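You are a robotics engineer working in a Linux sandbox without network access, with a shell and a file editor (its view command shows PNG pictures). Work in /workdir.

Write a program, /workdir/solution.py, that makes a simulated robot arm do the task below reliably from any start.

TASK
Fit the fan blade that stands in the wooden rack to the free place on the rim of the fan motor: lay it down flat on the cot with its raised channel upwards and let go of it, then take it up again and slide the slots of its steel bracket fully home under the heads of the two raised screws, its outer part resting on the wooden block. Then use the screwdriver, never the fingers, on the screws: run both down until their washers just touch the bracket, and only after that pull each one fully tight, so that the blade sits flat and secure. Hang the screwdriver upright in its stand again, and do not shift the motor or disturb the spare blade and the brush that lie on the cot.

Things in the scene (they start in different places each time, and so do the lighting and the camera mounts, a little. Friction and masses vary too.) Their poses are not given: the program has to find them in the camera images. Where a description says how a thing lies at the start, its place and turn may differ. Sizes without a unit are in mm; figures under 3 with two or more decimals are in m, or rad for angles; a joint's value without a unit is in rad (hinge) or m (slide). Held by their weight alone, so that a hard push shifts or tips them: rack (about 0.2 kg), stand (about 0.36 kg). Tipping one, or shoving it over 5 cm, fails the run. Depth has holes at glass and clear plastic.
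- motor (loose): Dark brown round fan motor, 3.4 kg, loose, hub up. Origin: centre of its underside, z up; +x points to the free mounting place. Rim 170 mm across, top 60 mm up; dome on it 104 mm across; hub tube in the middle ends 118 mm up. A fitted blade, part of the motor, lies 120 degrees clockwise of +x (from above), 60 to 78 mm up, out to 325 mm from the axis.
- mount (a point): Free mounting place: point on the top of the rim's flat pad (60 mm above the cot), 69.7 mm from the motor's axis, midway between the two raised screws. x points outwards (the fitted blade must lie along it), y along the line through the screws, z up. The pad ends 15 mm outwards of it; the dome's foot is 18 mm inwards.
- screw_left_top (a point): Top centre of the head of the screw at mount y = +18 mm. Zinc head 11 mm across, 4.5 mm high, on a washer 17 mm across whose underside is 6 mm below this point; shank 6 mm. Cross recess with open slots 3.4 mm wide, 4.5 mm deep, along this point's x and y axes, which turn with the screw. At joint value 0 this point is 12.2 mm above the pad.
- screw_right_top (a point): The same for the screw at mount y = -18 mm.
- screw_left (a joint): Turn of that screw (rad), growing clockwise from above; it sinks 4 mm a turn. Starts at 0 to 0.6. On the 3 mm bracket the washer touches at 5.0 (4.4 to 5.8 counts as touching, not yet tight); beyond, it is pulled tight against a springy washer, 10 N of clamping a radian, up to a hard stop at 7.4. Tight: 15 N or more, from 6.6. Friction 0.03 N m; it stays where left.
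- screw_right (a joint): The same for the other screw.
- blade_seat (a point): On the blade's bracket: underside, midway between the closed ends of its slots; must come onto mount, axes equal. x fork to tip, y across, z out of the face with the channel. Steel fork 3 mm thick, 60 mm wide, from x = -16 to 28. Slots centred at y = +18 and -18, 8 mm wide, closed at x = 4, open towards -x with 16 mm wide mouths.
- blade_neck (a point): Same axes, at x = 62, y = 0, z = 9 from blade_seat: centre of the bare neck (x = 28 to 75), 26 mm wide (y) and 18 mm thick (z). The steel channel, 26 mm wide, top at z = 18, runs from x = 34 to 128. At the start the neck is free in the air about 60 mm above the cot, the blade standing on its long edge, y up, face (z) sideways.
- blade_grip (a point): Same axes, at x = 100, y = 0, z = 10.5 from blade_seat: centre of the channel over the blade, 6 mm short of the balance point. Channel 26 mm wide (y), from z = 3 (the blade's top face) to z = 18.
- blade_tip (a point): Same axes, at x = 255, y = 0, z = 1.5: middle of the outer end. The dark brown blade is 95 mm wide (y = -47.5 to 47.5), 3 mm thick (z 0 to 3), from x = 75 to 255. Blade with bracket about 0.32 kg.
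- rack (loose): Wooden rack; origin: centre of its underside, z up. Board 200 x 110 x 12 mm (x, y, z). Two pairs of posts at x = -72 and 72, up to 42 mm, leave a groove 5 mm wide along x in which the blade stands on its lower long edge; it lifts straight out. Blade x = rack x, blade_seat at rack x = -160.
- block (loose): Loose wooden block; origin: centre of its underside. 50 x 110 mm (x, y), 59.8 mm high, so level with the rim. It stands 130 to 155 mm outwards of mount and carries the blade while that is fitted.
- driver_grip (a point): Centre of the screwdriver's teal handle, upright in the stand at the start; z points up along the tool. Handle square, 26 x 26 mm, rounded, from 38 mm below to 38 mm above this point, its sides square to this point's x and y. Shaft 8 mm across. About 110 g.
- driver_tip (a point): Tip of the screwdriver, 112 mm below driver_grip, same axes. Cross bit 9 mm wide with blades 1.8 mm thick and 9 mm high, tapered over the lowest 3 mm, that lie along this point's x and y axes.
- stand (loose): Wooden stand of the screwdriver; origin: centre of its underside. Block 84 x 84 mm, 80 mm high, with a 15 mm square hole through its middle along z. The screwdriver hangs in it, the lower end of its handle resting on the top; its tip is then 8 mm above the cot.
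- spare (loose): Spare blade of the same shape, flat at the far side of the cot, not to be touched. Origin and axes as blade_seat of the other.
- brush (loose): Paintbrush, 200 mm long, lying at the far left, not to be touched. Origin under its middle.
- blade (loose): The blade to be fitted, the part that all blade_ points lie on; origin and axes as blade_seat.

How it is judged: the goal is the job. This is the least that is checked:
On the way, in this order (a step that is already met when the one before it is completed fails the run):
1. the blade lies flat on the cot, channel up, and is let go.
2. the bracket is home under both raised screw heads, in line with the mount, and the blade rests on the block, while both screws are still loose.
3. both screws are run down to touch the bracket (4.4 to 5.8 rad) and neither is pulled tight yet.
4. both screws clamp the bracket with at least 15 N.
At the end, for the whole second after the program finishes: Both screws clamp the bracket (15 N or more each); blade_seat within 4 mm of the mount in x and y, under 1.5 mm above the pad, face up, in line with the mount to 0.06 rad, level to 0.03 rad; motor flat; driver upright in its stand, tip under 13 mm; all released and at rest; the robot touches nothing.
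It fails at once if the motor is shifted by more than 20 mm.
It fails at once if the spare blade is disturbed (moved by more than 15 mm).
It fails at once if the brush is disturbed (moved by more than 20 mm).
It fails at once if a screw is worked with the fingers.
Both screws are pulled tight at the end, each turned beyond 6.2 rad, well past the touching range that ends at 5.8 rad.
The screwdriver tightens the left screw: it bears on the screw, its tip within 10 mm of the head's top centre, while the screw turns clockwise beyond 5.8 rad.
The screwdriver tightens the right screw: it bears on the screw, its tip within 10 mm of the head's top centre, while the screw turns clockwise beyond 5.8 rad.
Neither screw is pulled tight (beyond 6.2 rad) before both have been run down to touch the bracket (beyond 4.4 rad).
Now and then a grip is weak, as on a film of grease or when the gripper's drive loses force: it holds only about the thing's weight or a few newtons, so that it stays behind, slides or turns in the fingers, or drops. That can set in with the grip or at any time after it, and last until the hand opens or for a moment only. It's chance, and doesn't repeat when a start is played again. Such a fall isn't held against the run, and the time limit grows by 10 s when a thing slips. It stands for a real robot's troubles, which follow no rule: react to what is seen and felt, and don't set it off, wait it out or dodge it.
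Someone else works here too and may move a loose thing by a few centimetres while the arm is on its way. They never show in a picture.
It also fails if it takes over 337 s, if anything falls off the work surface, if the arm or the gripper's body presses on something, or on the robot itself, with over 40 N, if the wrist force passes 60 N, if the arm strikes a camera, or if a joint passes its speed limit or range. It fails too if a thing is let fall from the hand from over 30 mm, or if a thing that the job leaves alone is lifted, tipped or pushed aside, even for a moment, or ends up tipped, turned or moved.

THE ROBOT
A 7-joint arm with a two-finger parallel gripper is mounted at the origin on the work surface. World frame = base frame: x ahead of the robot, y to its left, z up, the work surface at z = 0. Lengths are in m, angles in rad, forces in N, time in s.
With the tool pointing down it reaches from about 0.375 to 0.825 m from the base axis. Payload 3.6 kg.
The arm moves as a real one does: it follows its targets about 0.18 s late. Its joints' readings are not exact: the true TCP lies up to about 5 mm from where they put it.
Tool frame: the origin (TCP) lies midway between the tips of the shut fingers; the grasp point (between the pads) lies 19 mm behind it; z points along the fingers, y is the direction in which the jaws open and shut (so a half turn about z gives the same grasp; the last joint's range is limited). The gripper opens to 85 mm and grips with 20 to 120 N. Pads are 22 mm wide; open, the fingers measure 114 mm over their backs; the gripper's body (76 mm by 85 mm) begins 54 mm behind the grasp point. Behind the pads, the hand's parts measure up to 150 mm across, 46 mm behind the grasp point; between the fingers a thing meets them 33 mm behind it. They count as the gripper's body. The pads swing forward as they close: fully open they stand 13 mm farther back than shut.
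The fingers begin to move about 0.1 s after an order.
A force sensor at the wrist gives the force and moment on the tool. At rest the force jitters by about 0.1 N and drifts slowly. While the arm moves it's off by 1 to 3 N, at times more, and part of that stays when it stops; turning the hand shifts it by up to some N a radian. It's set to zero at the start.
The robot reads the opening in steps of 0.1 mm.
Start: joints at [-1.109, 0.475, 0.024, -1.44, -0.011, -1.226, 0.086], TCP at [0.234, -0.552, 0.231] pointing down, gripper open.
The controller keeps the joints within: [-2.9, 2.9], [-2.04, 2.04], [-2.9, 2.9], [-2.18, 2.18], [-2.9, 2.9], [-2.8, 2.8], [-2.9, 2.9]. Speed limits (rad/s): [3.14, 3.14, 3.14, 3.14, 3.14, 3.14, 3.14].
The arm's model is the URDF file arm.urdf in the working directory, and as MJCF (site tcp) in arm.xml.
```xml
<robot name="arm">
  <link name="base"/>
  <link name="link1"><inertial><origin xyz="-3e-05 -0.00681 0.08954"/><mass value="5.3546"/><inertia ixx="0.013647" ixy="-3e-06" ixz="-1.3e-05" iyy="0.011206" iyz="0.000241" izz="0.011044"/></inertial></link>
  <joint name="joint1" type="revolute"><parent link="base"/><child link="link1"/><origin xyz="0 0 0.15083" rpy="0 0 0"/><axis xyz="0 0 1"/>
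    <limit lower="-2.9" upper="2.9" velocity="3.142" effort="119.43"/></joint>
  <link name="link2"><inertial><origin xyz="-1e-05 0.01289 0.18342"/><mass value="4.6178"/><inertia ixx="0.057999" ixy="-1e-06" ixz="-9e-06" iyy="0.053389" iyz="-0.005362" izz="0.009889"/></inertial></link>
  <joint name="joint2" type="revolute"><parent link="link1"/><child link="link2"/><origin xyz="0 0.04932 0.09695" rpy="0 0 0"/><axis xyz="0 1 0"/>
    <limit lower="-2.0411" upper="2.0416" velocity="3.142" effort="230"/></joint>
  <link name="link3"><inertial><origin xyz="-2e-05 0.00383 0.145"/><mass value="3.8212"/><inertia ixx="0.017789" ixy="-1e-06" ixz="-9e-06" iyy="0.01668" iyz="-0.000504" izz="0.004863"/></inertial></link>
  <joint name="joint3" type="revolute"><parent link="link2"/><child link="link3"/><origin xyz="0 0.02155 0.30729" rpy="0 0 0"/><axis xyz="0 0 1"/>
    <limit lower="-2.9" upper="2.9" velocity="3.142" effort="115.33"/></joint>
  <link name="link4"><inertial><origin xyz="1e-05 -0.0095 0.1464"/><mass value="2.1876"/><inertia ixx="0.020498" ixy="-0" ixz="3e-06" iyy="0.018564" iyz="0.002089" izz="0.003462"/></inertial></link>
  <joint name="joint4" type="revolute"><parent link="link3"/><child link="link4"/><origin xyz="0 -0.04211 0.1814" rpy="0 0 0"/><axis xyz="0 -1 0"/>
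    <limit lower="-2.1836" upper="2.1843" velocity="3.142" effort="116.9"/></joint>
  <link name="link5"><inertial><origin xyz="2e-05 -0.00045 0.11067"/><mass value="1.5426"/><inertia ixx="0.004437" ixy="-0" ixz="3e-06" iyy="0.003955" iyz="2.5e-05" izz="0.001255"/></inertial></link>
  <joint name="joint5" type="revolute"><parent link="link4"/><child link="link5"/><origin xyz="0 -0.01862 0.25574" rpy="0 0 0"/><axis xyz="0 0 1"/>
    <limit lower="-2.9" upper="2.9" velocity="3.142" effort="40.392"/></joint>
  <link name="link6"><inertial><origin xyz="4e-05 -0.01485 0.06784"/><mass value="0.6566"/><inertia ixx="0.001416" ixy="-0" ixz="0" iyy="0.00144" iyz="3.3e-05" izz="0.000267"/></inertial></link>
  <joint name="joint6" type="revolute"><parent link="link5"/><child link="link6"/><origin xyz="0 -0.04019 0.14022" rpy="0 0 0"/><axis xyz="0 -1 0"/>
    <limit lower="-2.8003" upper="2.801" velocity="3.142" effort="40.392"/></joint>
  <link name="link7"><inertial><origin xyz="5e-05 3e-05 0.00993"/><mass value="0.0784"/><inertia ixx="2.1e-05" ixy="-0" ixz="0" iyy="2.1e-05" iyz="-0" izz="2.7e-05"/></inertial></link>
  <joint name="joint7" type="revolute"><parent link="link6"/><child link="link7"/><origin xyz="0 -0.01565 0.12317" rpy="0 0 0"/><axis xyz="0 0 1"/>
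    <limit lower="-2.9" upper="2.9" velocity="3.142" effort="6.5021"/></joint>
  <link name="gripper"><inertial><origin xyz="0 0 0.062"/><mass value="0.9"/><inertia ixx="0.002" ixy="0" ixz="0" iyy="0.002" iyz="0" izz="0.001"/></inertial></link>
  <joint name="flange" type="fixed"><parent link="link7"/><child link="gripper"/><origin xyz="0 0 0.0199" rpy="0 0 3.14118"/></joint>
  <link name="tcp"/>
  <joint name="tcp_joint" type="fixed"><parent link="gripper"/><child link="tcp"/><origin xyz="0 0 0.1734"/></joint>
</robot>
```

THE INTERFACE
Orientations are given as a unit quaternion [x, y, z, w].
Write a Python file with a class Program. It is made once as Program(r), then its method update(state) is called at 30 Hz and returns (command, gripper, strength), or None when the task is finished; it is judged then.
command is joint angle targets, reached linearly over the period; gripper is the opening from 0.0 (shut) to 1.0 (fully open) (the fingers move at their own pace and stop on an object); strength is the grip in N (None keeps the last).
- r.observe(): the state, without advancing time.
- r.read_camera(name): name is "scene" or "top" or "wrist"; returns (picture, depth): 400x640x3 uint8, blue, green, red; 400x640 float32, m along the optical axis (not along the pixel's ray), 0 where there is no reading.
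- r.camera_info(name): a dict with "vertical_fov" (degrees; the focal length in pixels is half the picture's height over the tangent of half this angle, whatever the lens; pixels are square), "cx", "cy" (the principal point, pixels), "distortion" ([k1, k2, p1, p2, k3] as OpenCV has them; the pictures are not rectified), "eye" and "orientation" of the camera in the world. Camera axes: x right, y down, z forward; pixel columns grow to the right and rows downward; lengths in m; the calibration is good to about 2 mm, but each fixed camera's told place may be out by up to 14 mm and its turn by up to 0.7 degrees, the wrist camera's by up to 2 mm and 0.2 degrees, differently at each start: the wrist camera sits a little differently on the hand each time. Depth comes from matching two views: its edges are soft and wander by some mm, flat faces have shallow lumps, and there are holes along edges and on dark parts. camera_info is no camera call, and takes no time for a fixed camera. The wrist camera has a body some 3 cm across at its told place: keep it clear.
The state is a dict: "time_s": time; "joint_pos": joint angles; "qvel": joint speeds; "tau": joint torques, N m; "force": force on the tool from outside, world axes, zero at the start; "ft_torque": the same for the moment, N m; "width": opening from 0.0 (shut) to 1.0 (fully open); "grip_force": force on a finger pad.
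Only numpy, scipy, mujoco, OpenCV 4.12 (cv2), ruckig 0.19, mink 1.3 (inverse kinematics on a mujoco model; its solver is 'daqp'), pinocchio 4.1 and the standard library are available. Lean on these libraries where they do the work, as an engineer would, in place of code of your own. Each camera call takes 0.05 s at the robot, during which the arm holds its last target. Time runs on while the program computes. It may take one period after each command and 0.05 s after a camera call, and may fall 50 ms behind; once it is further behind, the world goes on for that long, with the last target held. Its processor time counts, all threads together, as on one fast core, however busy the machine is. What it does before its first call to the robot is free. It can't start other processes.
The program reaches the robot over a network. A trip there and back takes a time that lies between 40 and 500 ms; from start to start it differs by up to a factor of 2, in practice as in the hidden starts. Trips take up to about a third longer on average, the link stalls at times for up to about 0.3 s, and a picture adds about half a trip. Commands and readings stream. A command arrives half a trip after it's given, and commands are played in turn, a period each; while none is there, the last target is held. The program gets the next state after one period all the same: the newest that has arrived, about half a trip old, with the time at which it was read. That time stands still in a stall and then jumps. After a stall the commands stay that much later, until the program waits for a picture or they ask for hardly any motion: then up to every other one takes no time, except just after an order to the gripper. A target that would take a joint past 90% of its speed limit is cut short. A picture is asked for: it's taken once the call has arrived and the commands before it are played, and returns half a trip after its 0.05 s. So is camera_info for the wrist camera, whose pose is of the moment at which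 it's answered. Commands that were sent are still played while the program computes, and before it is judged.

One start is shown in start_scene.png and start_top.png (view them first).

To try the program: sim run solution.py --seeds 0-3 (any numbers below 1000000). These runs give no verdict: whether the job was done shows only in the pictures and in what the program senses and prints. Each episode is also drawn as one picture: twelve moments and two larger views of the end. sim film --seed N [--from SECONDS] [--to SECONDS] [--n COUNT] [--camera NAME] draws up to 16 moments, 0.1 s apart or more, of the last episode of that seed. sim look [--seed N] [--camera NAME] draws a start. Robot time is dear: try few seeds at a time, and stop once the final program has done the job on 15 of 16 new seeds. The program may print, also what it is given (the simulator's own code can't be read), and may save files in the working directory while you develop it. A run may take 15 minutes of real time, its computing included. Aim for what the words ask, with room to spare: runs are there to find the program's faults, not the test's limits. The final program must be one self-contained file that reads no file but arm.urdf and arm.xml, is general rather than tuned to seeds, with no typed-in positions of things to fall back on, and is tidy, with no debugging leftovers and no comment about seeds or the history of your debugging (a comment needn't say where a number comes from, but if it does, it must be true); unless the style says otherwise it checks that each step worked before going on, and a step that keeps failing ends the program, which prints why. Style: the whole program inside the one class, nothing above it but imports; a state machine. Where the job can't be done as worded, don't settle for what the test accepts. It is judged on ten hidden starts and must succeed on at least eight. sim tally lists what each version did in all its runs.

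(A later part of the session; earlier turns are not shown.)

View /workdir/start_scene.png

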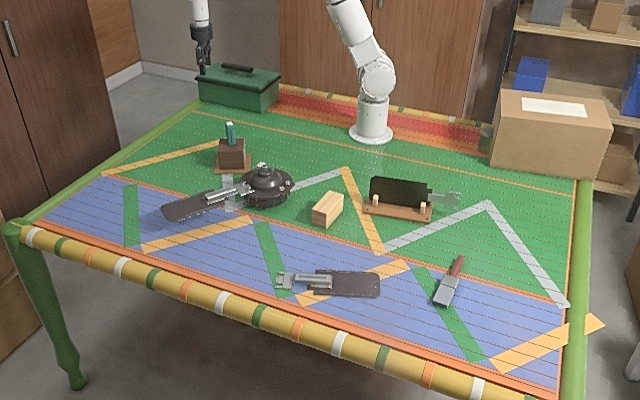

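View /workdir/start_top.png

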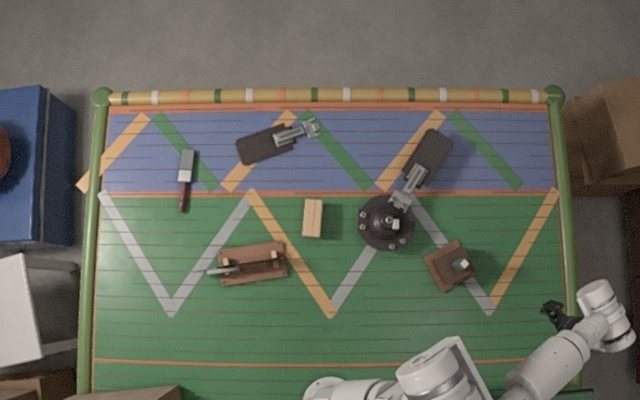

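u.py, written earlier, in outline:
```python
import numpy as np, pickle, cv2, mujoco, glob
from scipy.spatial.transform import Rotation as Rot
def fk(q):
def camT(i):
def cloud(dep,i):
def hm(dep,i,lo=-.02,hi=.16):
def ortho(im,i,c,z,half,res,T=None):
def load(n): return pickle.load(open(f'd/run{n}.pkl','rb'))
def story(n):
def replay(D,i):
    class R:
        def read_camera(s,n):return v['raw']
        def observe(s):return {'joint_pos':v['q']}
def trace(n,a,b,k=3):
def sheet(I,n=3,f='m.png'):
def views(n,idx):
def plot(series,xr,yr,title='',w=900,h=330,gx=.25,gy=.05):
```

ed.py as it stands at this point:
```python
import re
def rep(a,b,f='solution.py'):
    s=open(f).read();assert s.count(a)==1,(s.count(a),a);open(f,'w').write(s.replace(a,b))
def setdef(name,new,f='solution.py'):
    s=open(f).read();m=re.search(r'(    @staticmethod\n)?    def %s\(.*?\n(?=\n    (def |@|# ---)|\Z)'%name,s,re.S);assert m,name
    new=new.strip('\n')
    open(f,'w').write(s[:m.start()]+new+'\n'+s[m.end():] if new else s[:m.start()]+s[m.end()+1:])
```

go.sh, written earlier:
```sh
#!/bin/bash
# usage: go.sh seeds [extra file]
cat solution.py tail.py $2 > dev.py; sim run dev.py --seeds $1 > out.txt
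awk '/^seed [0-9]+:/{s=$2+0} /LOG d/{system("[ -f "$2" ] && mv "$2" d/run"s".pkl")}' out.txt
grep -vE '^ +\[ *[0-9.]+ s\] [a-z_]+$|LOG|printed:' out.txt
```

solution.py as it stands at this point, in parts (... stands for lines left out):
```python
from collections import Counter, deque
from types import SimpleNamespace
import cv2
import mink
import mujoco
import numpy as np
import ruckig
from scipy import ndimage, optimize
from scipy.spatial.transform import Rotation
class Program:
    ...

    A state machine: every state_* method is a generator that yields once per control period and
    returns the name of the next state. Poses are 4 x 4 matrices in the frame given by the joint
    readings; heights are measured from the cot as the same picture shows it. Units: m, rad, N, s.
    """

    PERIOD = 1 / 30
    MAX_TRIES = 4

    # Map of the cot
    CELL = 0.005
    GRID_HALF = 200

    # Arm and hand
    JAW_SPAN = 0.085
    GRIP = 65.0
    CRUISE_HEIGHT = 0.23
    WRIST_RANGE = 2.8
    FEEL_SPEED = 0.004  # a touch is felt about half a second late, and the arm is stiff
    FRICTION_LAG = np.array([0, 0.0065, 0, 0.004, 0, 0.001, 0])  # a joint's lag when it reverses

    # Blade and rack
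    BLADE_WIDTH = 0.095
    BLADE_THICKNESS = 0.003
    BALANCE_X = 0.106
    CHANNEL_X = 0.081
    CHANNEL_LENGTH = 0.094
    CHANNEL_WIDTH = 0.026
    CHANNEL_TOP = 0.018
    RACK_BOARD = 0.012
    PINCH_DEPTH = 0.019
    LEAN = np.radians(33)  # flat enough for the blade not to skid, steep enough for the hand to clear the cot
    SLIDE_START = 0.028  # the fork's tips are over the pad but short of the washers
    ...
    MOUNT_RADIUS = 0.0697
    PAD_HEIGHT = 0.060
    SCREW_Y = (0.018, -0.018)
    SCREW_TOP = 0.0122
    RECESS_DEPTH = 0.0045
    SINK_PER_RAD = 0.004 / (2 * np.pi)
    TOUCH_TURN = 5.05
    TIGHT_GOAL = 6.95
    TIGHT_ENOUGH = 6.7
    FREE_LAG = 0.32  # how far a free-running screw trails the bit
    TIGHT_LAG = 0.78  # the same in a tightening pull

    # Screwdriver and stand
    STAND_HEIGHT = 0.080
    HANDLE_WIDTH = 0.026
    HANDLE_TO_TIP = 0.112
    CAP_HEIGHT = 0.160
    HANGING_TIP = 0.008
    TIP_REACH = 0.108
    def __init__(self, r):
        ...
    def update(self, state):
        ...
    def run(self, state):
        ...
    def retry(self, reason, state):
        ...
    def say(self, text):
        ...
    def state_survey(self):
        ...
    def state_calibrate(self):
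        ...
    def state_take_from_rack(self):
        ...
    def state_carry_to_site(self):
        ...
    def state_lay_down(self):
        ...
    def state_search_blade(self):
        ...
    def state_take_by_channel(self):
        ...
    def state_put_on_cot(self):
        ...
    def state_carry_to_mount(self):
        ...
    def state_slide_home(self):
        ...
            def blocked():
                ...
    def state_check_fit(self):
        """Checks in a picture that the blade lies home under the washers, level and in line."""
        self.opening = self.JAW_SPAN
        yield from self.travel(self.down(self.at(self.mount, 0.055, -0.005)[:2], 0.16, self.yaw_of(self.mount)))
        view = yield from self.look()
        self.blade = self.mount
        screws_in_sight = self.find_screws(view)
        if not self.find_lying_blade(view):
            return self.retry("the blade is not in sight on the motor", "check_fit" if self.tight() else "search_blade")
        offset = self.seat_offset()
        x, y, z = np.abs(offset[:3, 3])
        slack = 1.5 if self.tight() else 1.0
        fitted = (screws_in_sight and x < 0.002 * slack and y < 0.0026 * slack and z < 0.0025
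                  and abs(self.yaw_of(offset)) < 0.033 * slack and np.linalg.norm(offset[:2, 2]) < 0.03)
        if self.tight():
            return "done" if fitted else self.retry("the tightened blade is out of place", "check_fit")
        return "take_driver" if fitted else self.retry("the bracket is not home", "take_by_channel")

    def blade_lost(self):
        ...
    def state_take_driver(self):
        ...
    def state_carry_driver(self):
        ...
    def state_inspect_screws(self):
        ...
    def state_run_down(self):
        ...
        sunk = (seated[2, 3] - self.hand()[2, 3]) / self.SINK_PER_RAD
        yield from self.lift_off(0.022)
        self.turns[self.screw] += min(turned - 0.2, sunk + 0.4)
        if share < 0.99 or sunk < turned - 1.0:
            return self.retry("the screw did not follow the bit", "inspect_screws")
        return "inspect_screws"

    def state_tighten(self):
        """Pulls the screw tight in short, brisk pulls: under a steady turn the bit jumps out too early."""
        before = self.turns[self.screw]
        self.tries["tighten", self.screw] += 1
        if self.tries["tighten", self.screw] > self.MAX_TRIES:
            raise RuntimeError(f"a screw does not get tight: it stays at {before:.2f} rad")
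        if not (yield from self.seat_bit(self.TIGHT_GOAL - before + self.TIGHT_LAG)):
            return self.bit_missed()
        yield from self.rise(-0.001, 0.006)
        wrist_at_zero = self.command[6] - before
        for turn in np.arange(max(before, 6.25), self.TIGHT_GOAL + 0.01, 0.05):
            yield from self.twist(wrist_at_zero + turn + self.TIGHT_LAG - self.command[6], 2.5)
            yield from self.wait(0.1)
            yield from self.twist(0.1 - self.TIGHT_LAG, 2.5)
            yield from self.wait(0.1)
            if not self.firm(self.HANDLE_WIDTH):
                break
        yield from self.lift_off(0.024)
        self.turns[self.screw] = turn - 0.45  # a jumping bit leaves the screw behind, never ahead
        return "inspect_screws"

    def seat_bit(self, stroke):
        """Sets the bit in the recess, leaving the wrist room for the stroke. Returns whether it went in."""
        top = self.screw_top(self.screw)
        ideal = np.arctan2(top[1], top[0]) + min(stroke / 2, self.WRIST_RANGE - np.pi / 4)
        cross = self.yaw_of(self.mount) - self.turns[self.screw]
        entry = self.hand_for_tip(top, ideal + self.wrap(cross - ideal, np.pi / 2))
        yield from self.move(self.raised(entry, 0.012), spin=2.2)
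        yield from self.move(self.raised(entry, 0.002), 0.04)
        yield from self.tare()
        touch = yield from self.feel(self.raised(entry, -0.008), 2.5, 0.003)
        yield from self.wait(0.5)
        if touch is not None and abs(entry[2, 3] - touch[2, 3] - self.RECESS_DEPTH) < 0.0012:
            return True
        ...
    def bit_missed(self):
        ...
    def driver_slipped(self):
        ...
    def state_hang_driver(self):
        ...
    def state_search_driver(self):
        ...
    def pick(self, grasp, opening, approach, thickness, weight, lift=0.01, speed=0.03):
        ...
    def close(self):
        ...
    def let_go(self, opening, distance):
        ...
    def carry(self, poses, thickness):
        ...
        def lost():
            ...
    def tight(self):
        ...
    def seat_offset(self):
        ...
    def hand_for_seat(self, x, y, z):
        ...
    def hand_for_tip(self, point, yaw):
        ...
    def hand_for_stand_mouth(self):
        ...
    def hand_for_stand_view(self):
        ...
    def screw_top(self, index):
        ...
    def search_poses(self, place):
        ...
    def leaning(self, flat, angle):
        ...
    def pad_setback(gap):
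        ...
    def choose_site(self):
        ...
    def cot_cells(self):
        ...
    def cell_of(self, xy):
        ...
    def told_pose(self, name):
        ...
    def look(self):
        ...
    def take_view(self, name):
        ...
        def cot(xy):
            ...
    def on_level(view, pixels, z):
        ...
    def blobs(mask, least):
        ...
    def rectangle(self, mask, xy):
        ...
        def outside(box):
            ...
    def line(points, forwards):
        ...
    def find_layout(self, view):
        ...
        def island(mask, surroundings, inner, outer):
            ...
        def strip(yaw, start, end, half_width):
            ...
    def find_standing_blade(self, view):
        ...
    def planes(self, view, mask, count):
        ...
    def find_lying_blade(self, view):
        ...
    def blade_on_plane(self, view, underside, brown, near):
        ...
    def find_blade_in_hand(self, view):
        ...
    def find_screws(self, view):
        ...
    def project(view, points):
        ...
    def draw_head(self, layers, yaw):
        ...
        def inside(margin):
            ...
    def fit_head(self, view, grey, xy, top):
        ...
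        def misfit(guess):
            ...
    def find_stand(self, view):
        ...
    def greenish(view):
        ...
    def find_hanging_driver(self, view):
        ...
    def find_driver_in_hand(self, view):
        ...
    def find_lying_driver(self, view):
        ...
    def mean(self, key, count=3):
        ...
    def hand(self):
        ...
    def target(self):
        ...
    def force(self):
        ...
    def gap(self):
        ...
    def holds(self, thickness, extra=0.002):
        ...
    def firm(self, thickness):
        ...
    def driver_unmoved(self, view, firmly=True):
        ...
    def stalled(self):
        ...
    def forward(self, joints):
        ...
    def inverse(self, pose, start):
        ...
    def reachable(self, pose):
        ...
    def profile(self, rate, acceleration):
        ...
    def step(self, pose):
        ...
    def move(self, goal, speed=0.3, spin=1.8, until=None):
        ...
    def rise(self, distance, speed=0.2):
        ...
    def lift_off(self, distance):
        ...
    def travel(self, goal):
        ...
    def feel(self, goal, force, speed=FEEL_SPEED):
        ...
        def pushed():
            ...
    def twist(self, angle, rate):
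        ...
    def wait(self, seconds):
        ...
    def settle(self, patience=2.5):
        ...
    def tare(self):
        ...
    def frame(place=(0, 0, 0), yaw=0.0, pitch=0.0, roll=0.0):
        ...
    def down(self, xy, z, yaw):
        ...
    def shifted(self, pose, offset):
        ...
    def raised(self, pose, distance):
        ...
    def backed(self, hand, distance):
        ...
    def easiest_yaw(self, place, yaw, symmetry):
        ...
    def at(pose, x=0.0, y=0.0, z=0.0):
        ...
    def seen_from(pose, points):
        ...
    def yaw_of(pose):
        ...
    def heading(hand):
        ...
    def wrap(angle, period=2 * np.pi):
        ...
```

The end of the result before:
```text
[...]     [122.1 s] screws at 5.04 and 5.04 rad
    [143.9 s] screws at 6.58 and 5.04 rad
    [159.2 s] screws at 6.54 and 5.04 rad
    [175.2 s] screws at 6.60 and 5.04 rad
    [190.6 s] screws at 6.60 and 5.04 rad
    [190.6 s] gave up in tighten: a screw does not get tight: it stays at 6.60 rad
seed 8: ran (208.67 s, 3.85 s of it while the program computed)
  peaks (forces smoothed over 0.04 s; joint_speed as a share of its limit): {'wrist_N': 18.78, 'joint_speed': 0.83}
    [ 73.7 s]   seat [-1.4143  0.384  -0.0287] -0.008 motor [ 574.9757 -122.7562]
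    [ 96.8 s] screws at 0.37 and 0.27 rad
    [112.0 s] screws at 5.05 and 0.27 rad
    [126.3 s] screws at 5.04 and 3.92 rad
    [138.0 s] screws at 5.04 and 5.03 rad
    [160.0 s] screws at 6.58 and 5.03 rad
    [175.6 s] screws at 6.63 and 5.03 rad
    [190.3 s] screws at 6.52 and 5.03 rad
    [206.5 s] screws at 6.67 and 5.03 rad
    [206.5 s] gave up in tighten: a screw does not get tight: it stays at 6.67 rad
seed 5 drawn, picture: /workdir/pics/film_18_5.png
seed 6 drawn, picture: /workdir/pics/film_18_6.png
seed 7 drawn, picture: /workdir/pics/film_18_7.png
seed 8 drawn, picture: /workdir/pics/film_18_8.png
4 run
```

```bash
cd /workdir; cat >> u.py <<'E'
def pulls(n,a='tighten'):
    D=load(n);S=D['S'];L=D['L'];t=np.array([l[0]['time_s'] for l in L]);T=np.array([fk(l[0]['joint_pos']) for l in L]);W=np.array([np.r_[l[0]['force'],l[0]['ft_torque']] for l in L]);q7=np.array([l[0]['joint_pos'][6] for l in L])
    A=np.c_[T[:,:2,0],np.ones(len(t))];t0=[x for x,s in S if s=='inspect_screws'][0];k=(t>t0)&(T[:,2,3]>.18)&(T[:,2,3]<.2)&(T[:,1,3]>-.2);W=W-A@np.linalg.lstsq(A[k],W[k],rcond=None)[0];I=[]
    for j,(x,s) in enumerate(S):
        if s!=a:continue
        nx=[z for z in S[j:] if z[1].startswith('screws at')]
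        if not nx:continue
        k=(t>x)&(t<nx[0][0])&(W[:,2]>4);u=t[k]-t[k][0];I.append(plot([(u,W[k,5]),(u,W[k,0]/100),(u,W[k,1]/100),(u,W[k,2]/100),(u,(q7[k]-q7[k].max())/4+.4)],(0,13),(-.2,.45),f'{n} '+nx[0][1]+' max %.2f'%(q7[k].max()-q7[k][0]),gx=1,w=1800,h=280))
    return I
E
python3 -c "
from u import *
sheet(pulls(5)[:2]+pulls(6)[:3]+pulls(7)[:1],1);trace(5,40,47,10)"
```

View /workdir/m.png

```text
40.31 [232.9 521.1  55.9] [235.5 521.3  79.4] q7 -0.341 -0.347 [ 0.8 -5.3 -0.5] [-0.27 -0.02  0.17] 85.1 0
40.64 [232.9 521.1  55.9] [233.1 521.1  57.3] q7 -0.341 -0.341 [ 0.7 -4.1  0. ] [-0.27 -0.04  0.15] 85.1 0
41.39 [232.9 521.1  55. ] [232.9 521.1  55.9] q7 -0.341 -0.341 [ 0.5 -4.3  0.4] [-0.28 -0.04  0.15] 85.1 0
41.76 [232.5 521.1  31.1] [232.9 521.   55.9] q7 -0.343 -0.341 [ 0.5 -4.4  0.4] [-0.28 -0.02  0.15] 79.4 0
42.07 [232.5 521.1  30.1] [232.7 521.1  42.5] q7 -0.343 -0.341 [ 0.5 -4.4  0. ] [-0.26 -0.03  0.17] 55.0 0
42.41 [232.5 521.1  30.1] [232.5 521.1  30.6] q7 -0.343 -0.343 [ 0.5 -4.4 -0.2] [-0.28 -0.04  0.18] 55.0 0
42.76 [232.5 521.1  27.4] [232.5 521.1  30.2] q7 -0.343 -0.343 [ 0.4 -4.4  0.1] [-0.27 -0.03  0.16] 55.0 0
43.09 [232.5 521.1  17.6] [232.6 521.1  29.8] q7 -0.343 -0.343 [ 0.3 -4.2  0.1] [-0.28 -0.01  0.15] 55.0 0
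43.41 [232.5 521.1   7.8] [232.5 521.1  22.5] q7 -0.343 -0.343 [ 0.3 -4.4 -0.1] [-0.27 -0.04  0.16] 55.0 0
43.74 [232.5 521.1   5.1] [232.5 521.1  12.8] q7 -0.343 -0.343 [ 0.7 -4.5 -0.1] [-0.29 -0.01  0.17] 55.0 0
44.09 [232.5 521.1   5.1] [232.5 521.1   5.6] q7 -0.343 -0.343 [ 0.5 -4.5  0.1] [-0.28 -0.04  0.16] 55.0 0
44.42 [232.5 521.1   5.1] [232.5 521.1   5.2] q7 -0.343 -0.343 [ 0.5 -4.7  0.1] [-0.27 -0.03  0.15] 55.0 0
44.76 [232.5 521.1   5.1] [232.5 521.1   5.5] q7 -0.343 -0.343 [ 1.5 -4.8 -0.1] [-0.37  0.01  0.03] 23.8 64
45.09 [232.5 521.1   5.1] [232.5 521.2   5.1] q7 -0.343 -0.343 [ 0.5 -4.4 -0.8] [-0.29 -0.03  0.14] 25.4 16
45.39 [232.5 521.1   5.1] [232.5 521.2   5.1] q7 -0.343 -0.343 [ 0.3 -4.2 -1.1] [-0.25 -0.03  0.13] 25.4 16
45.73 [232.5 521.1   5.1] [232.6 521.2   5.1] q7 -0.343 -0.343 [ 0.6 -4.3  0.4] [-0.27 -0.03  0.17] 30.1 0
46.08 [232.5 521.1  14.6] [232.6 521.2   5.1] q7 -0.343 -0.343 [ 0.5 -4.3  0.1] [-0.28 -0.03  0.15] 55.0 0
46.42 [232.5 521.1  30.2] [232.4 520.7   5.1] q7 -0.343 -0.343 [ 0.8 -3.8  0.2] [-0.24 -0.05  0.15] 55.0 0
46.76 [232.5 521.1  60.5] [232.2 519.4  25.6] q7 -0.343 -0.343 [ 0.8 -3.9  0.3] [-0.27 -0.03  0.15] 55.0 0
```

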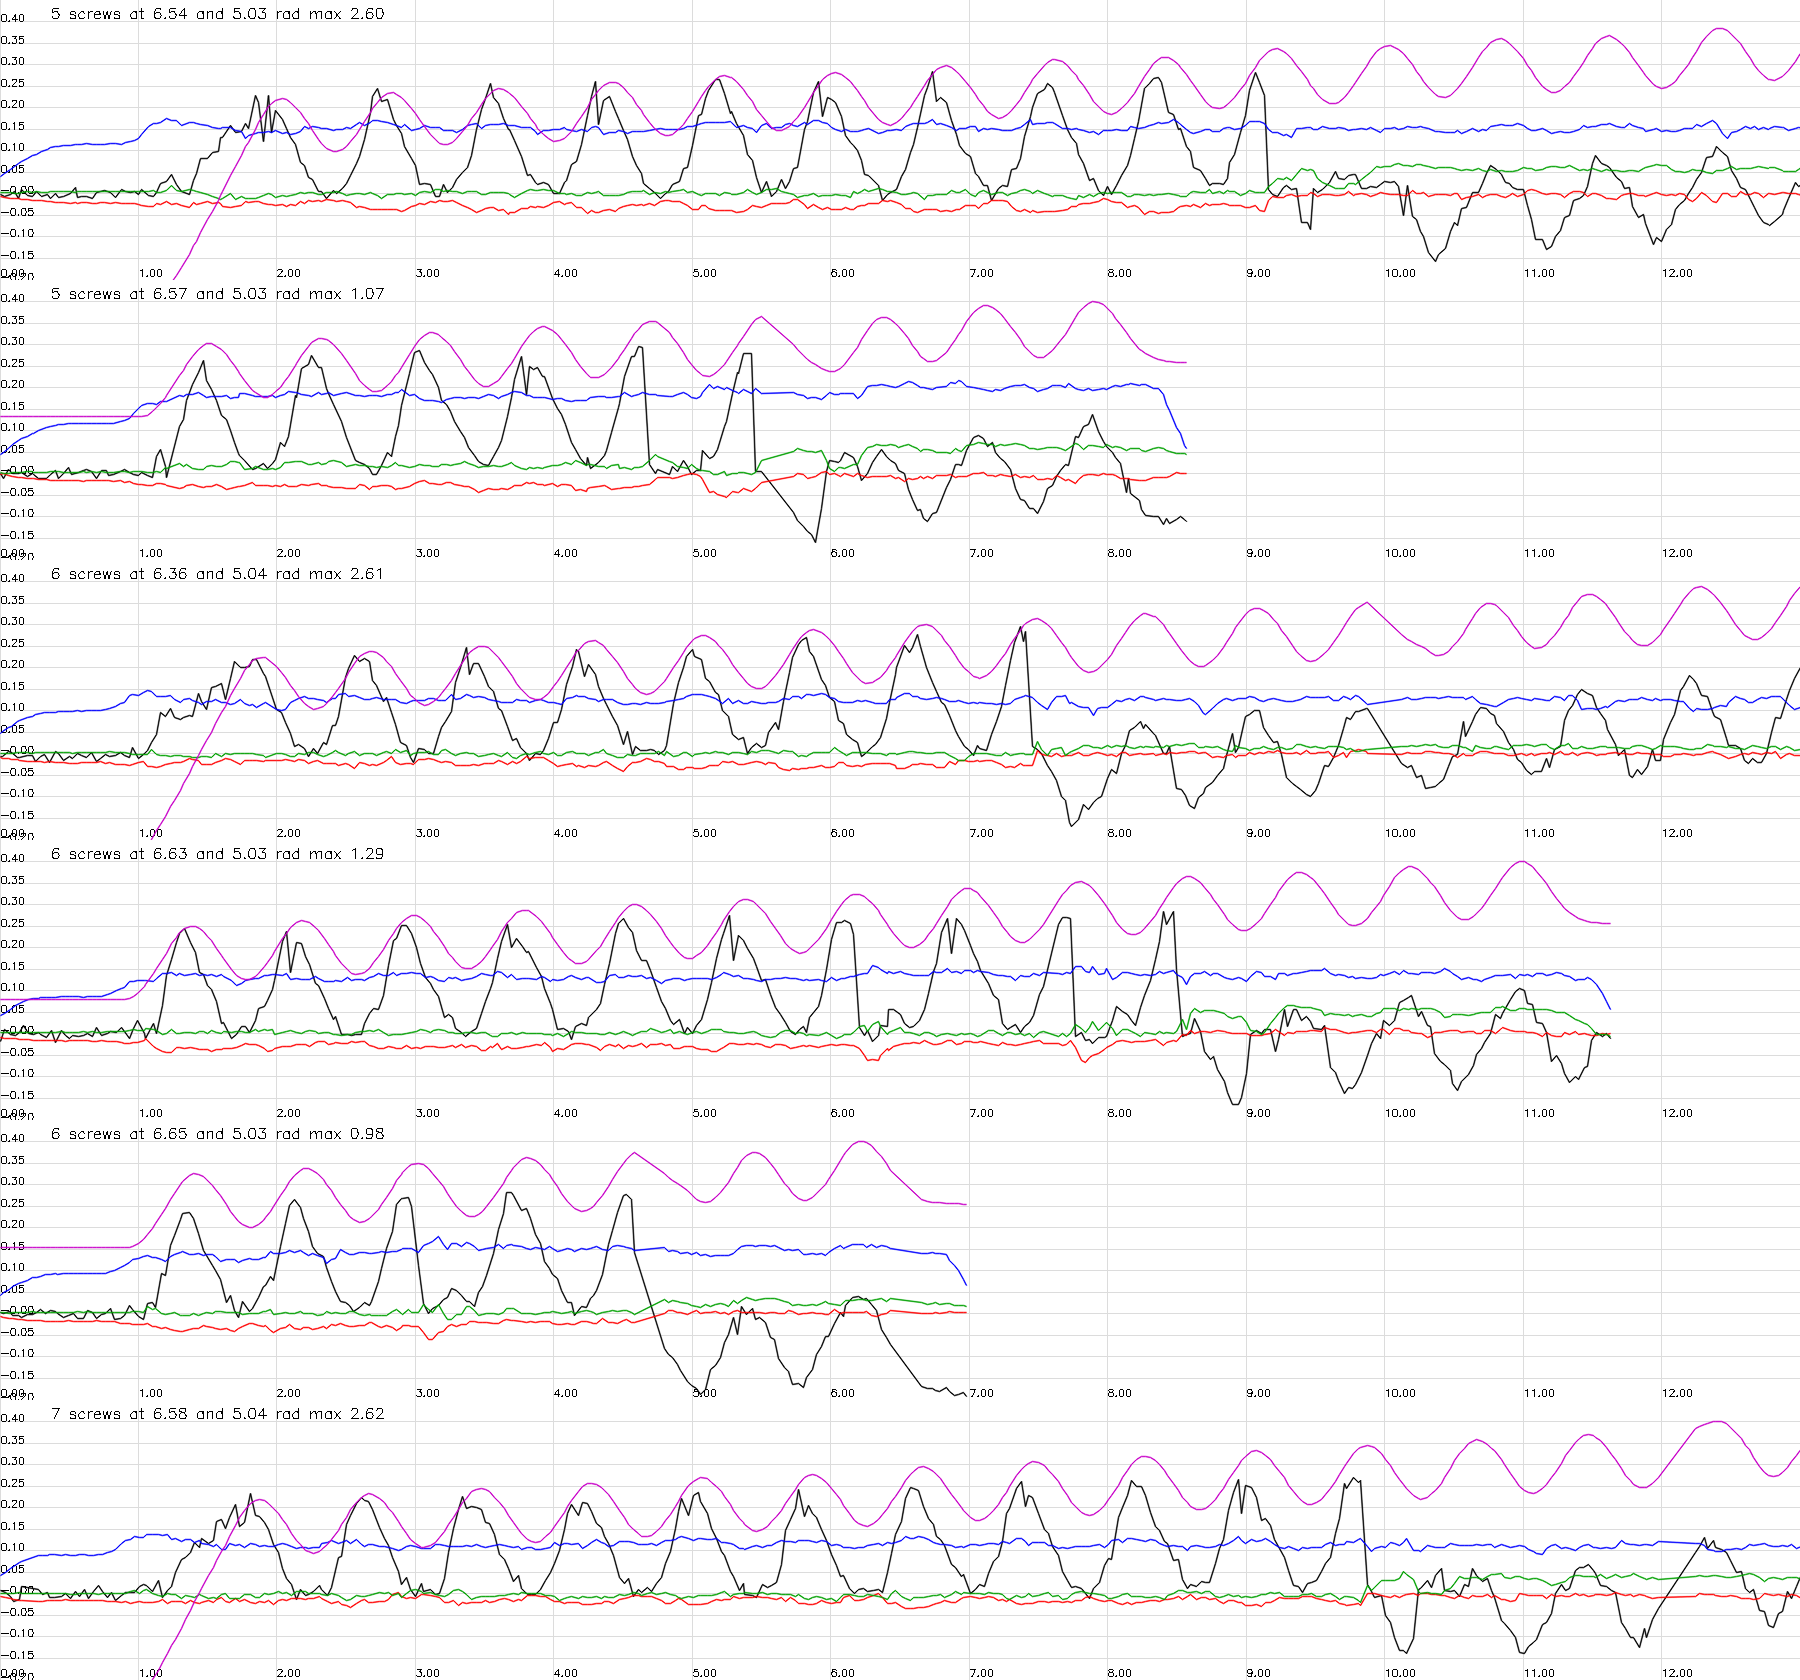

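```bash
cd /workdir; python3 -c "
from u import *
L=load(0)['L'];v=np.array([abs(l[0]['qvel']) for l in L]);print(v.max(0));print([(round(L[i][0]['time_s'],1),round(v[i,6],2)) for i in np.argsort(-v[:,6])[:14]])"
python3 - <<'E'
from ed import *
setdef('state_tighten','''
    def state_tighten(self):
        """Leans on the screw and spins it on until the bit slips round into the next slots.

        The recess, not the hard stop, limits the torque, and a brisk stroke gets farther than a slow one.
        """
        before = self.turns[self.screw]
        self.tries["tighten", self.screw] += 1
        if self.tries["tighten", self.screw] > self.MAX_PULLS:
            raise RuntimeError(f"a screw does not get tight: it stays at {before:.2f} rad")
        stroke = self.TIGHT_GOAL - before + np.pi / 2
        if not (yield from self.seat_bit(stroke)):
            return self.bit_missed()
        for _ in range(2):
            yield from self.lean_on(self.TIGHT_THRUST)
        if self.firm(self.HANDLE_WIDTH) and self.force()[2] > self.TIGHT_THRUST / 2:
            yield from self.twist(stroke, self.TIGHT_RATE)
            yield from self.wait(0.3)
            self.turns[self.screw] = self.TIGHT_GOAL - 0.3
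        yield from self.lift_off(0.026)
        return "inspect_screws"

    def lean_on(self, thrust):
        """Presses down towards this force, a little outwards so that the arm's give causes no side load."""
        sink = np.clip((thrust - self.force()[2]) / self.ARM_STIFFNESS, 0, 0.003)
        outwards = self.target()[:2, 3] / np.linalg.norm(self.target()[:2, 3])
        yield from self.move(self.shifted(self.target(), (*0.3 * sink * outwards, -sink)), 0.008)
        yield from self.wait(0.5)
''')
rep("    TIGHT_LAG = 0.78  # the same in a tightening pull\n","    TIGHT_THRUST = 28.0\n    TIGHT_RATE = 2.65\n")
rep("    MAX_TRIES = 4\n","    MAX_TRIES = 4\n    MAX_PULLS = 6\n")
rep("TIGHT_GOAL = 6.95","TIGHT_GOAL = 6.9")
rep("    FEEL_SPEED = 0.004","    ARM_STIFFNESS = 5500.0\n    FEEL_SPEED = 0.004")
E
./go.sh 5-7; python3 -c "
from u import *
sheet([i[:,:900] for i in pulls(5)+pulls(6)+pulls(7)][:14],2)"
```

View /workdir/m.png

```text
[0.5896 0.5439 0.2623 0.6937 0.6133 0.798  2.9671]
[(259.9, np.float64(2.97)), (260.5, np.float64(2.95)), (260.4, np.float64(2.9)), (260.4, np.float64(2.89)), (260.2, np.float64(2.88)), (260.1, np.float64(2.83)), (272.7, np.float64(2.83)), (272.8, np.float64(2.78)), (272.7, np.float64(2.77)), (149.4, np.float64(2.77)), (259.7, np.float64(2.76)), (259.8, np.float64(2.74)), (149.7, np.float64(2.74)), (149.7, np.float64(2.73))]
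seed 5: ran (189.97 s, 3.64 s of it while the program computed)
  peaks (forces smoothed over 0.04 s; joint_speed as a share of its limit): {'wrist_N': 34.81, 'joint_speed': 0.95}
    [ 74.8 s]   seat [-1.6849  1.6252 -0.0522] -0.008 motor [ 509.1339 -124.5222]
    [ 98.3 s] screws at 0.53 and 0.01 rad
    [113.6 s] screws at 5.04 and 0.01 rad
    [128.0 s] screws at 5.05 and 3.91 rad
    [140.1 s] screws at 5.04 and 5.04 rad
    [153.6 s] screws at 6.75 and 5.04 rad
    [167.1 s] screws at 6.75 and 6.81 rad
    [187.7 s]   seat [-2.0224  1.5547 -0.0918] -0.012 motor [ 509.394  -124.2407]
    [187.7 s] done: blade fitted, screws at 6.75 and 6.81 rad, screwdriver in its stand
seed 6: ran (179.0 s, 3.36 s of it while the program computed)
  peaks (forces smoothed over 0.04 s; joint_speed as a share of its limit): {'wrist_N': 29.76, 'joint_speed': 0.93}
    [ 68.5 s]   seat [-1.3464 -0.2297 -0.0925] -0.004 motor [ 576.6241 -159.5197]
    [ 90.8 s] screws at 0.08 and 0.27 rad
    [104.8 s] screws at 3.72 and 0.25 rad
    [116.5 s] screws at 5.03 and 0.26 rad
    [131.5 s] screws at 5.02 and 5.04 rad
    [144.8 s] screws at 6.77 and 5.03 rad
    [158.1 s] screws at 6.77 and 6.79 rad
    [176.9 s]   seat [-1.7666 -0.6961 -0.1661] -0.001 motor [ 576.544  -159.0596]
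    [176.9 s] done: blade fitted, screws at 6.77 and 6.78 rad, screwdriver in its stand
seed 7: ran (169.32 s, 3.23 s of it while the program computed)
  peaks (forces smoothed over 0.04 s; joint_speed as a share of its limit): {'wrist_N': 29.73, 'joint_speed': 1.0}
    [ 69.3 s]   seat [-1.2079 -1.1449 -0.1211] 0.004 motor [533.0047 -50.0635]
    [ 91.2 s] screws at 0.38 and 0.31 rad
    [106.1 s] screws at 5.03 and 0.31 rad
    [121.2 s] screws at 5.04 and 5.04 rad
    [134.3 s] screws at 6.92 and 5.03 rad
    [147.6 s] screws at 6.92 and 7.03 rad
    [167.2 s]   seat [-1.7051 -0.9086 -0.223 ] -0.001 motor [533.2074 -49.2671]
    [167.2 s] done: blade fitted, screws at 6.92 and 7.02 rad, screwdriver in its stand
seed 5 drawn, picture: /workdir/pics/film_21_5.png
seed 6 drawn, picture: /workdir/pics/film_21_6.png
seed 7 drawn, picture: /workdir/pics/film_21_7.png
3 run
```

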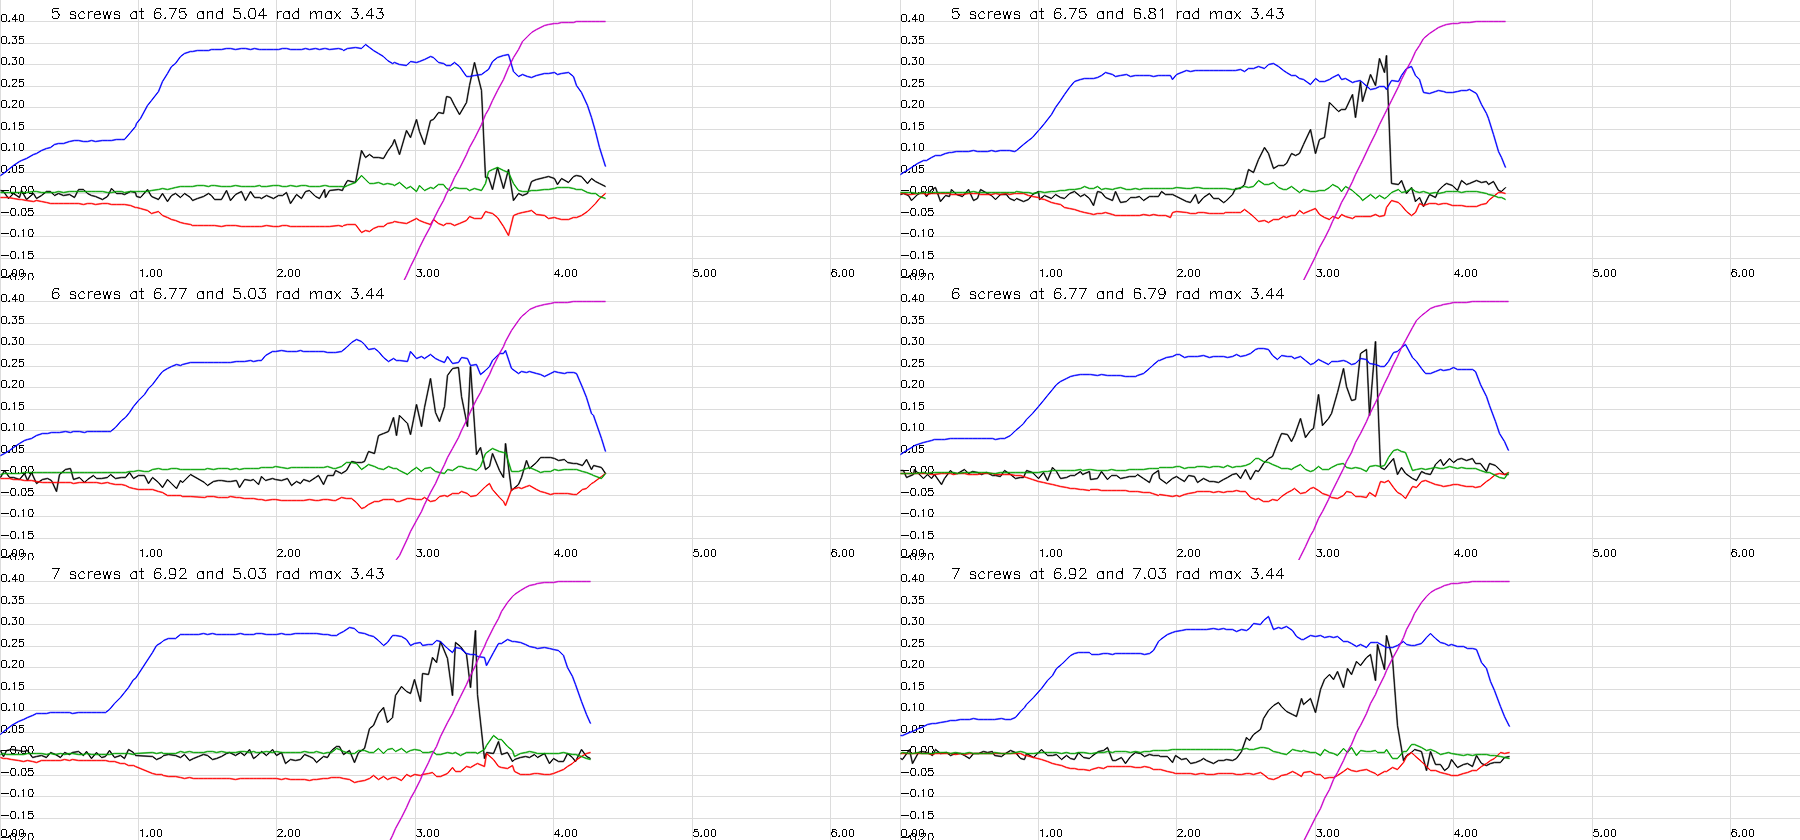

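```bash
cd /workdir; python3 - <<'E'
from ed import *
rep("TIGHT_RATE = 2.65","TIGHT_RATE = 2.2  # leaves the last joint room to spring forward when the bit slips")
rep("TIGHT_THRUST = 28.0","TIGHT_THRUST = 30.0");rep("5500.0","6000.0")
rep("(*0.3 * sink * outwards","(*-0.5 * sink * outwards");rep("a little outwards so","a little inwards so")
rep("""        x, y, z = np.abs(offset[:3, 3])
        slack = 1.5 if self.tight() else 1.0
        fitted = (screws_in_sight and x < 0.002 * slack and y < 0.0026 * slack and z < 0.0025
                  and abs(self.yaw_of(offset)) < 0.033 * slack and np.linalg.norm(offset[:2, 2]) < 0.03)
""","""        x, y, z = offset[:3, 3]
        short, askew = (0.003, 0.05) if self.tight() else (0.001, 0.033)
        fitted = (screws_in_sight and -0.004 < x < short and abs(y) < 0.0035 and abs(z) < 0.0025
                  and abs(self.yaw_of(offset)) < askew and np.linalg.norm(offset[:2, 2]) < 0.03)
""")
E
./go.sh 8-11; python3 -c "
from u import *
sheet([i[:,:900] for n in (8,9,10,11) for i in pulls(n)][:14],2)"
```

View /workdir/m.png

```text
seed 8: ran (191.28 s, 3.26 s of it while the program computed)
  peaks (forces smoothed over 0.04 s; joint_speed as a share of its limit): {'wrist_N': 32.52, 'joint_speed': 0.77}
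    [ 78.2 s]   seat [-1.7574  0.3414  0.0139] -0.001 motor [ 574.8971 -122.8838]
    [100.2 s] screws at 0.37 and 0.28 rad
    [115.4 s] screws at 5.04 and 0.27 rad
    [129.5 s] screws at 5.04 and 3.92 rad
    [141.1 s] screws at 5.04 and 5.04 rad
    [154.6 s] screws at 6.91 and 5.03 rad
    [168.1 s] screws at 6.91 and 6.79 rad
    [189.1 s]   seat [-2.3781  0.2465 -0.0817] -0.004 motor [ 574.861 -122.412]
    [189.1 s] done: blade fitted, screws at 6.92 and 6.78 rad, screwdriver in its stand
seed 9: ran (210.99 s, 3.49 s of it while the program computed)
  peaks (forces smoothed over 0.04 s; joint_speed as a share of its limit): {'wrist_N': 38.19, 'joint_speed': 0.8}
    [ 78.3 s]   seat [-1.0402 -0.8035  0.0662] -0.003 motor [ 508.3767 -116.7703]
    [ 96.5 s] the screwdriver did not come up with the hand
    [117.6 s] screws at 0.56 and 0.06 rad
    [132.8 s] screws at 5.03 and 0.06 rad
    [147.3 s] screws at 5.04 and 4.05 rad
    [159.5 s] screws at 5.04 and 5.04 rad
    [173.4 s] screws at 6.77 and 5.03 rad
    [187.6 s] screws at 6.77 and 6.80 rad
    [208.6 s]   seat [-1.1996 -0.9514  0.0286] -0.009 motor [ 508.6582 -116.3772]
    [208.6 s] done: blade fitted, screws at 6.77 and 6.80 rad, screwdriver in its stand
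seed 10: ran (194.82 s, 3.59 s of it while the program computed)
  peaks (forces smoothed over 0.04 s; joint_speed as a share of its limit): {'wrist_N': 32.37, 'joint_speed': 0.85}
    [ 81.2 s]   seat [-0.0979  0.836  -0.0613] 0.003 motor [ 585.6834 -135.8163]
    [103.6 s] screws at 0.21 and 0.41 rad
    [118.8 s] screws at 5.02 and 0.41 rad
    [134.0 s] screws at 5.02 and 5.03 rad
    [147.4 s] screws at 6.75 and 5.03 rad
    [160.9 s] screws at 6.75 and 6.64 rad
    [173.1 s] screws at 6.75 and 6.77 rad
    [192.7 s]   seat [-0.5273  0.3129 -0.1351] 0.009 motor [ 585.7018 -135.3858]
    [192.7 s] done: blade fitted, screws at 6.76 and 6.77 rad, screwdriver in its stand
seed 11: ran (206.47 s, 3.46 s of it while the program computed)
  peaks (forces smoothed over 0.04 s; joint_speed as a share of its limit): {'wrist_N': 33.96, 'joint_speed': 0.83}
    [ 79.1 s]   seat [-1.5026  0.0994 -0.1209] 0.007 motor [556.1107 -88.5931]
    [ 92.9 s] the screwdriver did not come up with the hand
    [104.1 s] the screwdriver did not come up with the hand
    [125.5 s] screws at 0.52 and 0.08 rad
    [140.4 s] screws at 5.04 and 0.08 rad
    [156.3 s] screws at 5.04 and 5.04 rad
    [169.9 s] screws at 6.73 and 5.03 rad
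    [183.6 s] screws at 6.72 and 6.91 rad
    [204.2 s]   seat [-1.317   0.4884 -0.1669] -0.001 motor [556.4963 -88.3496]
    [204.2 s] done: blade fitted, screws at 6.73 and 6.91 rad, screwdriver in its stand
seed 8 drawn, picture: /workdir/pics/film_25_8.png
seed 9 drawn, picture: /workdir/pics/film_25_9.png
seed 10 drawn, picture: /workdir/pics/film_25_10.png
seed 11 drawn, picture: /workdir/pics/film_25_11.png
4 run
```

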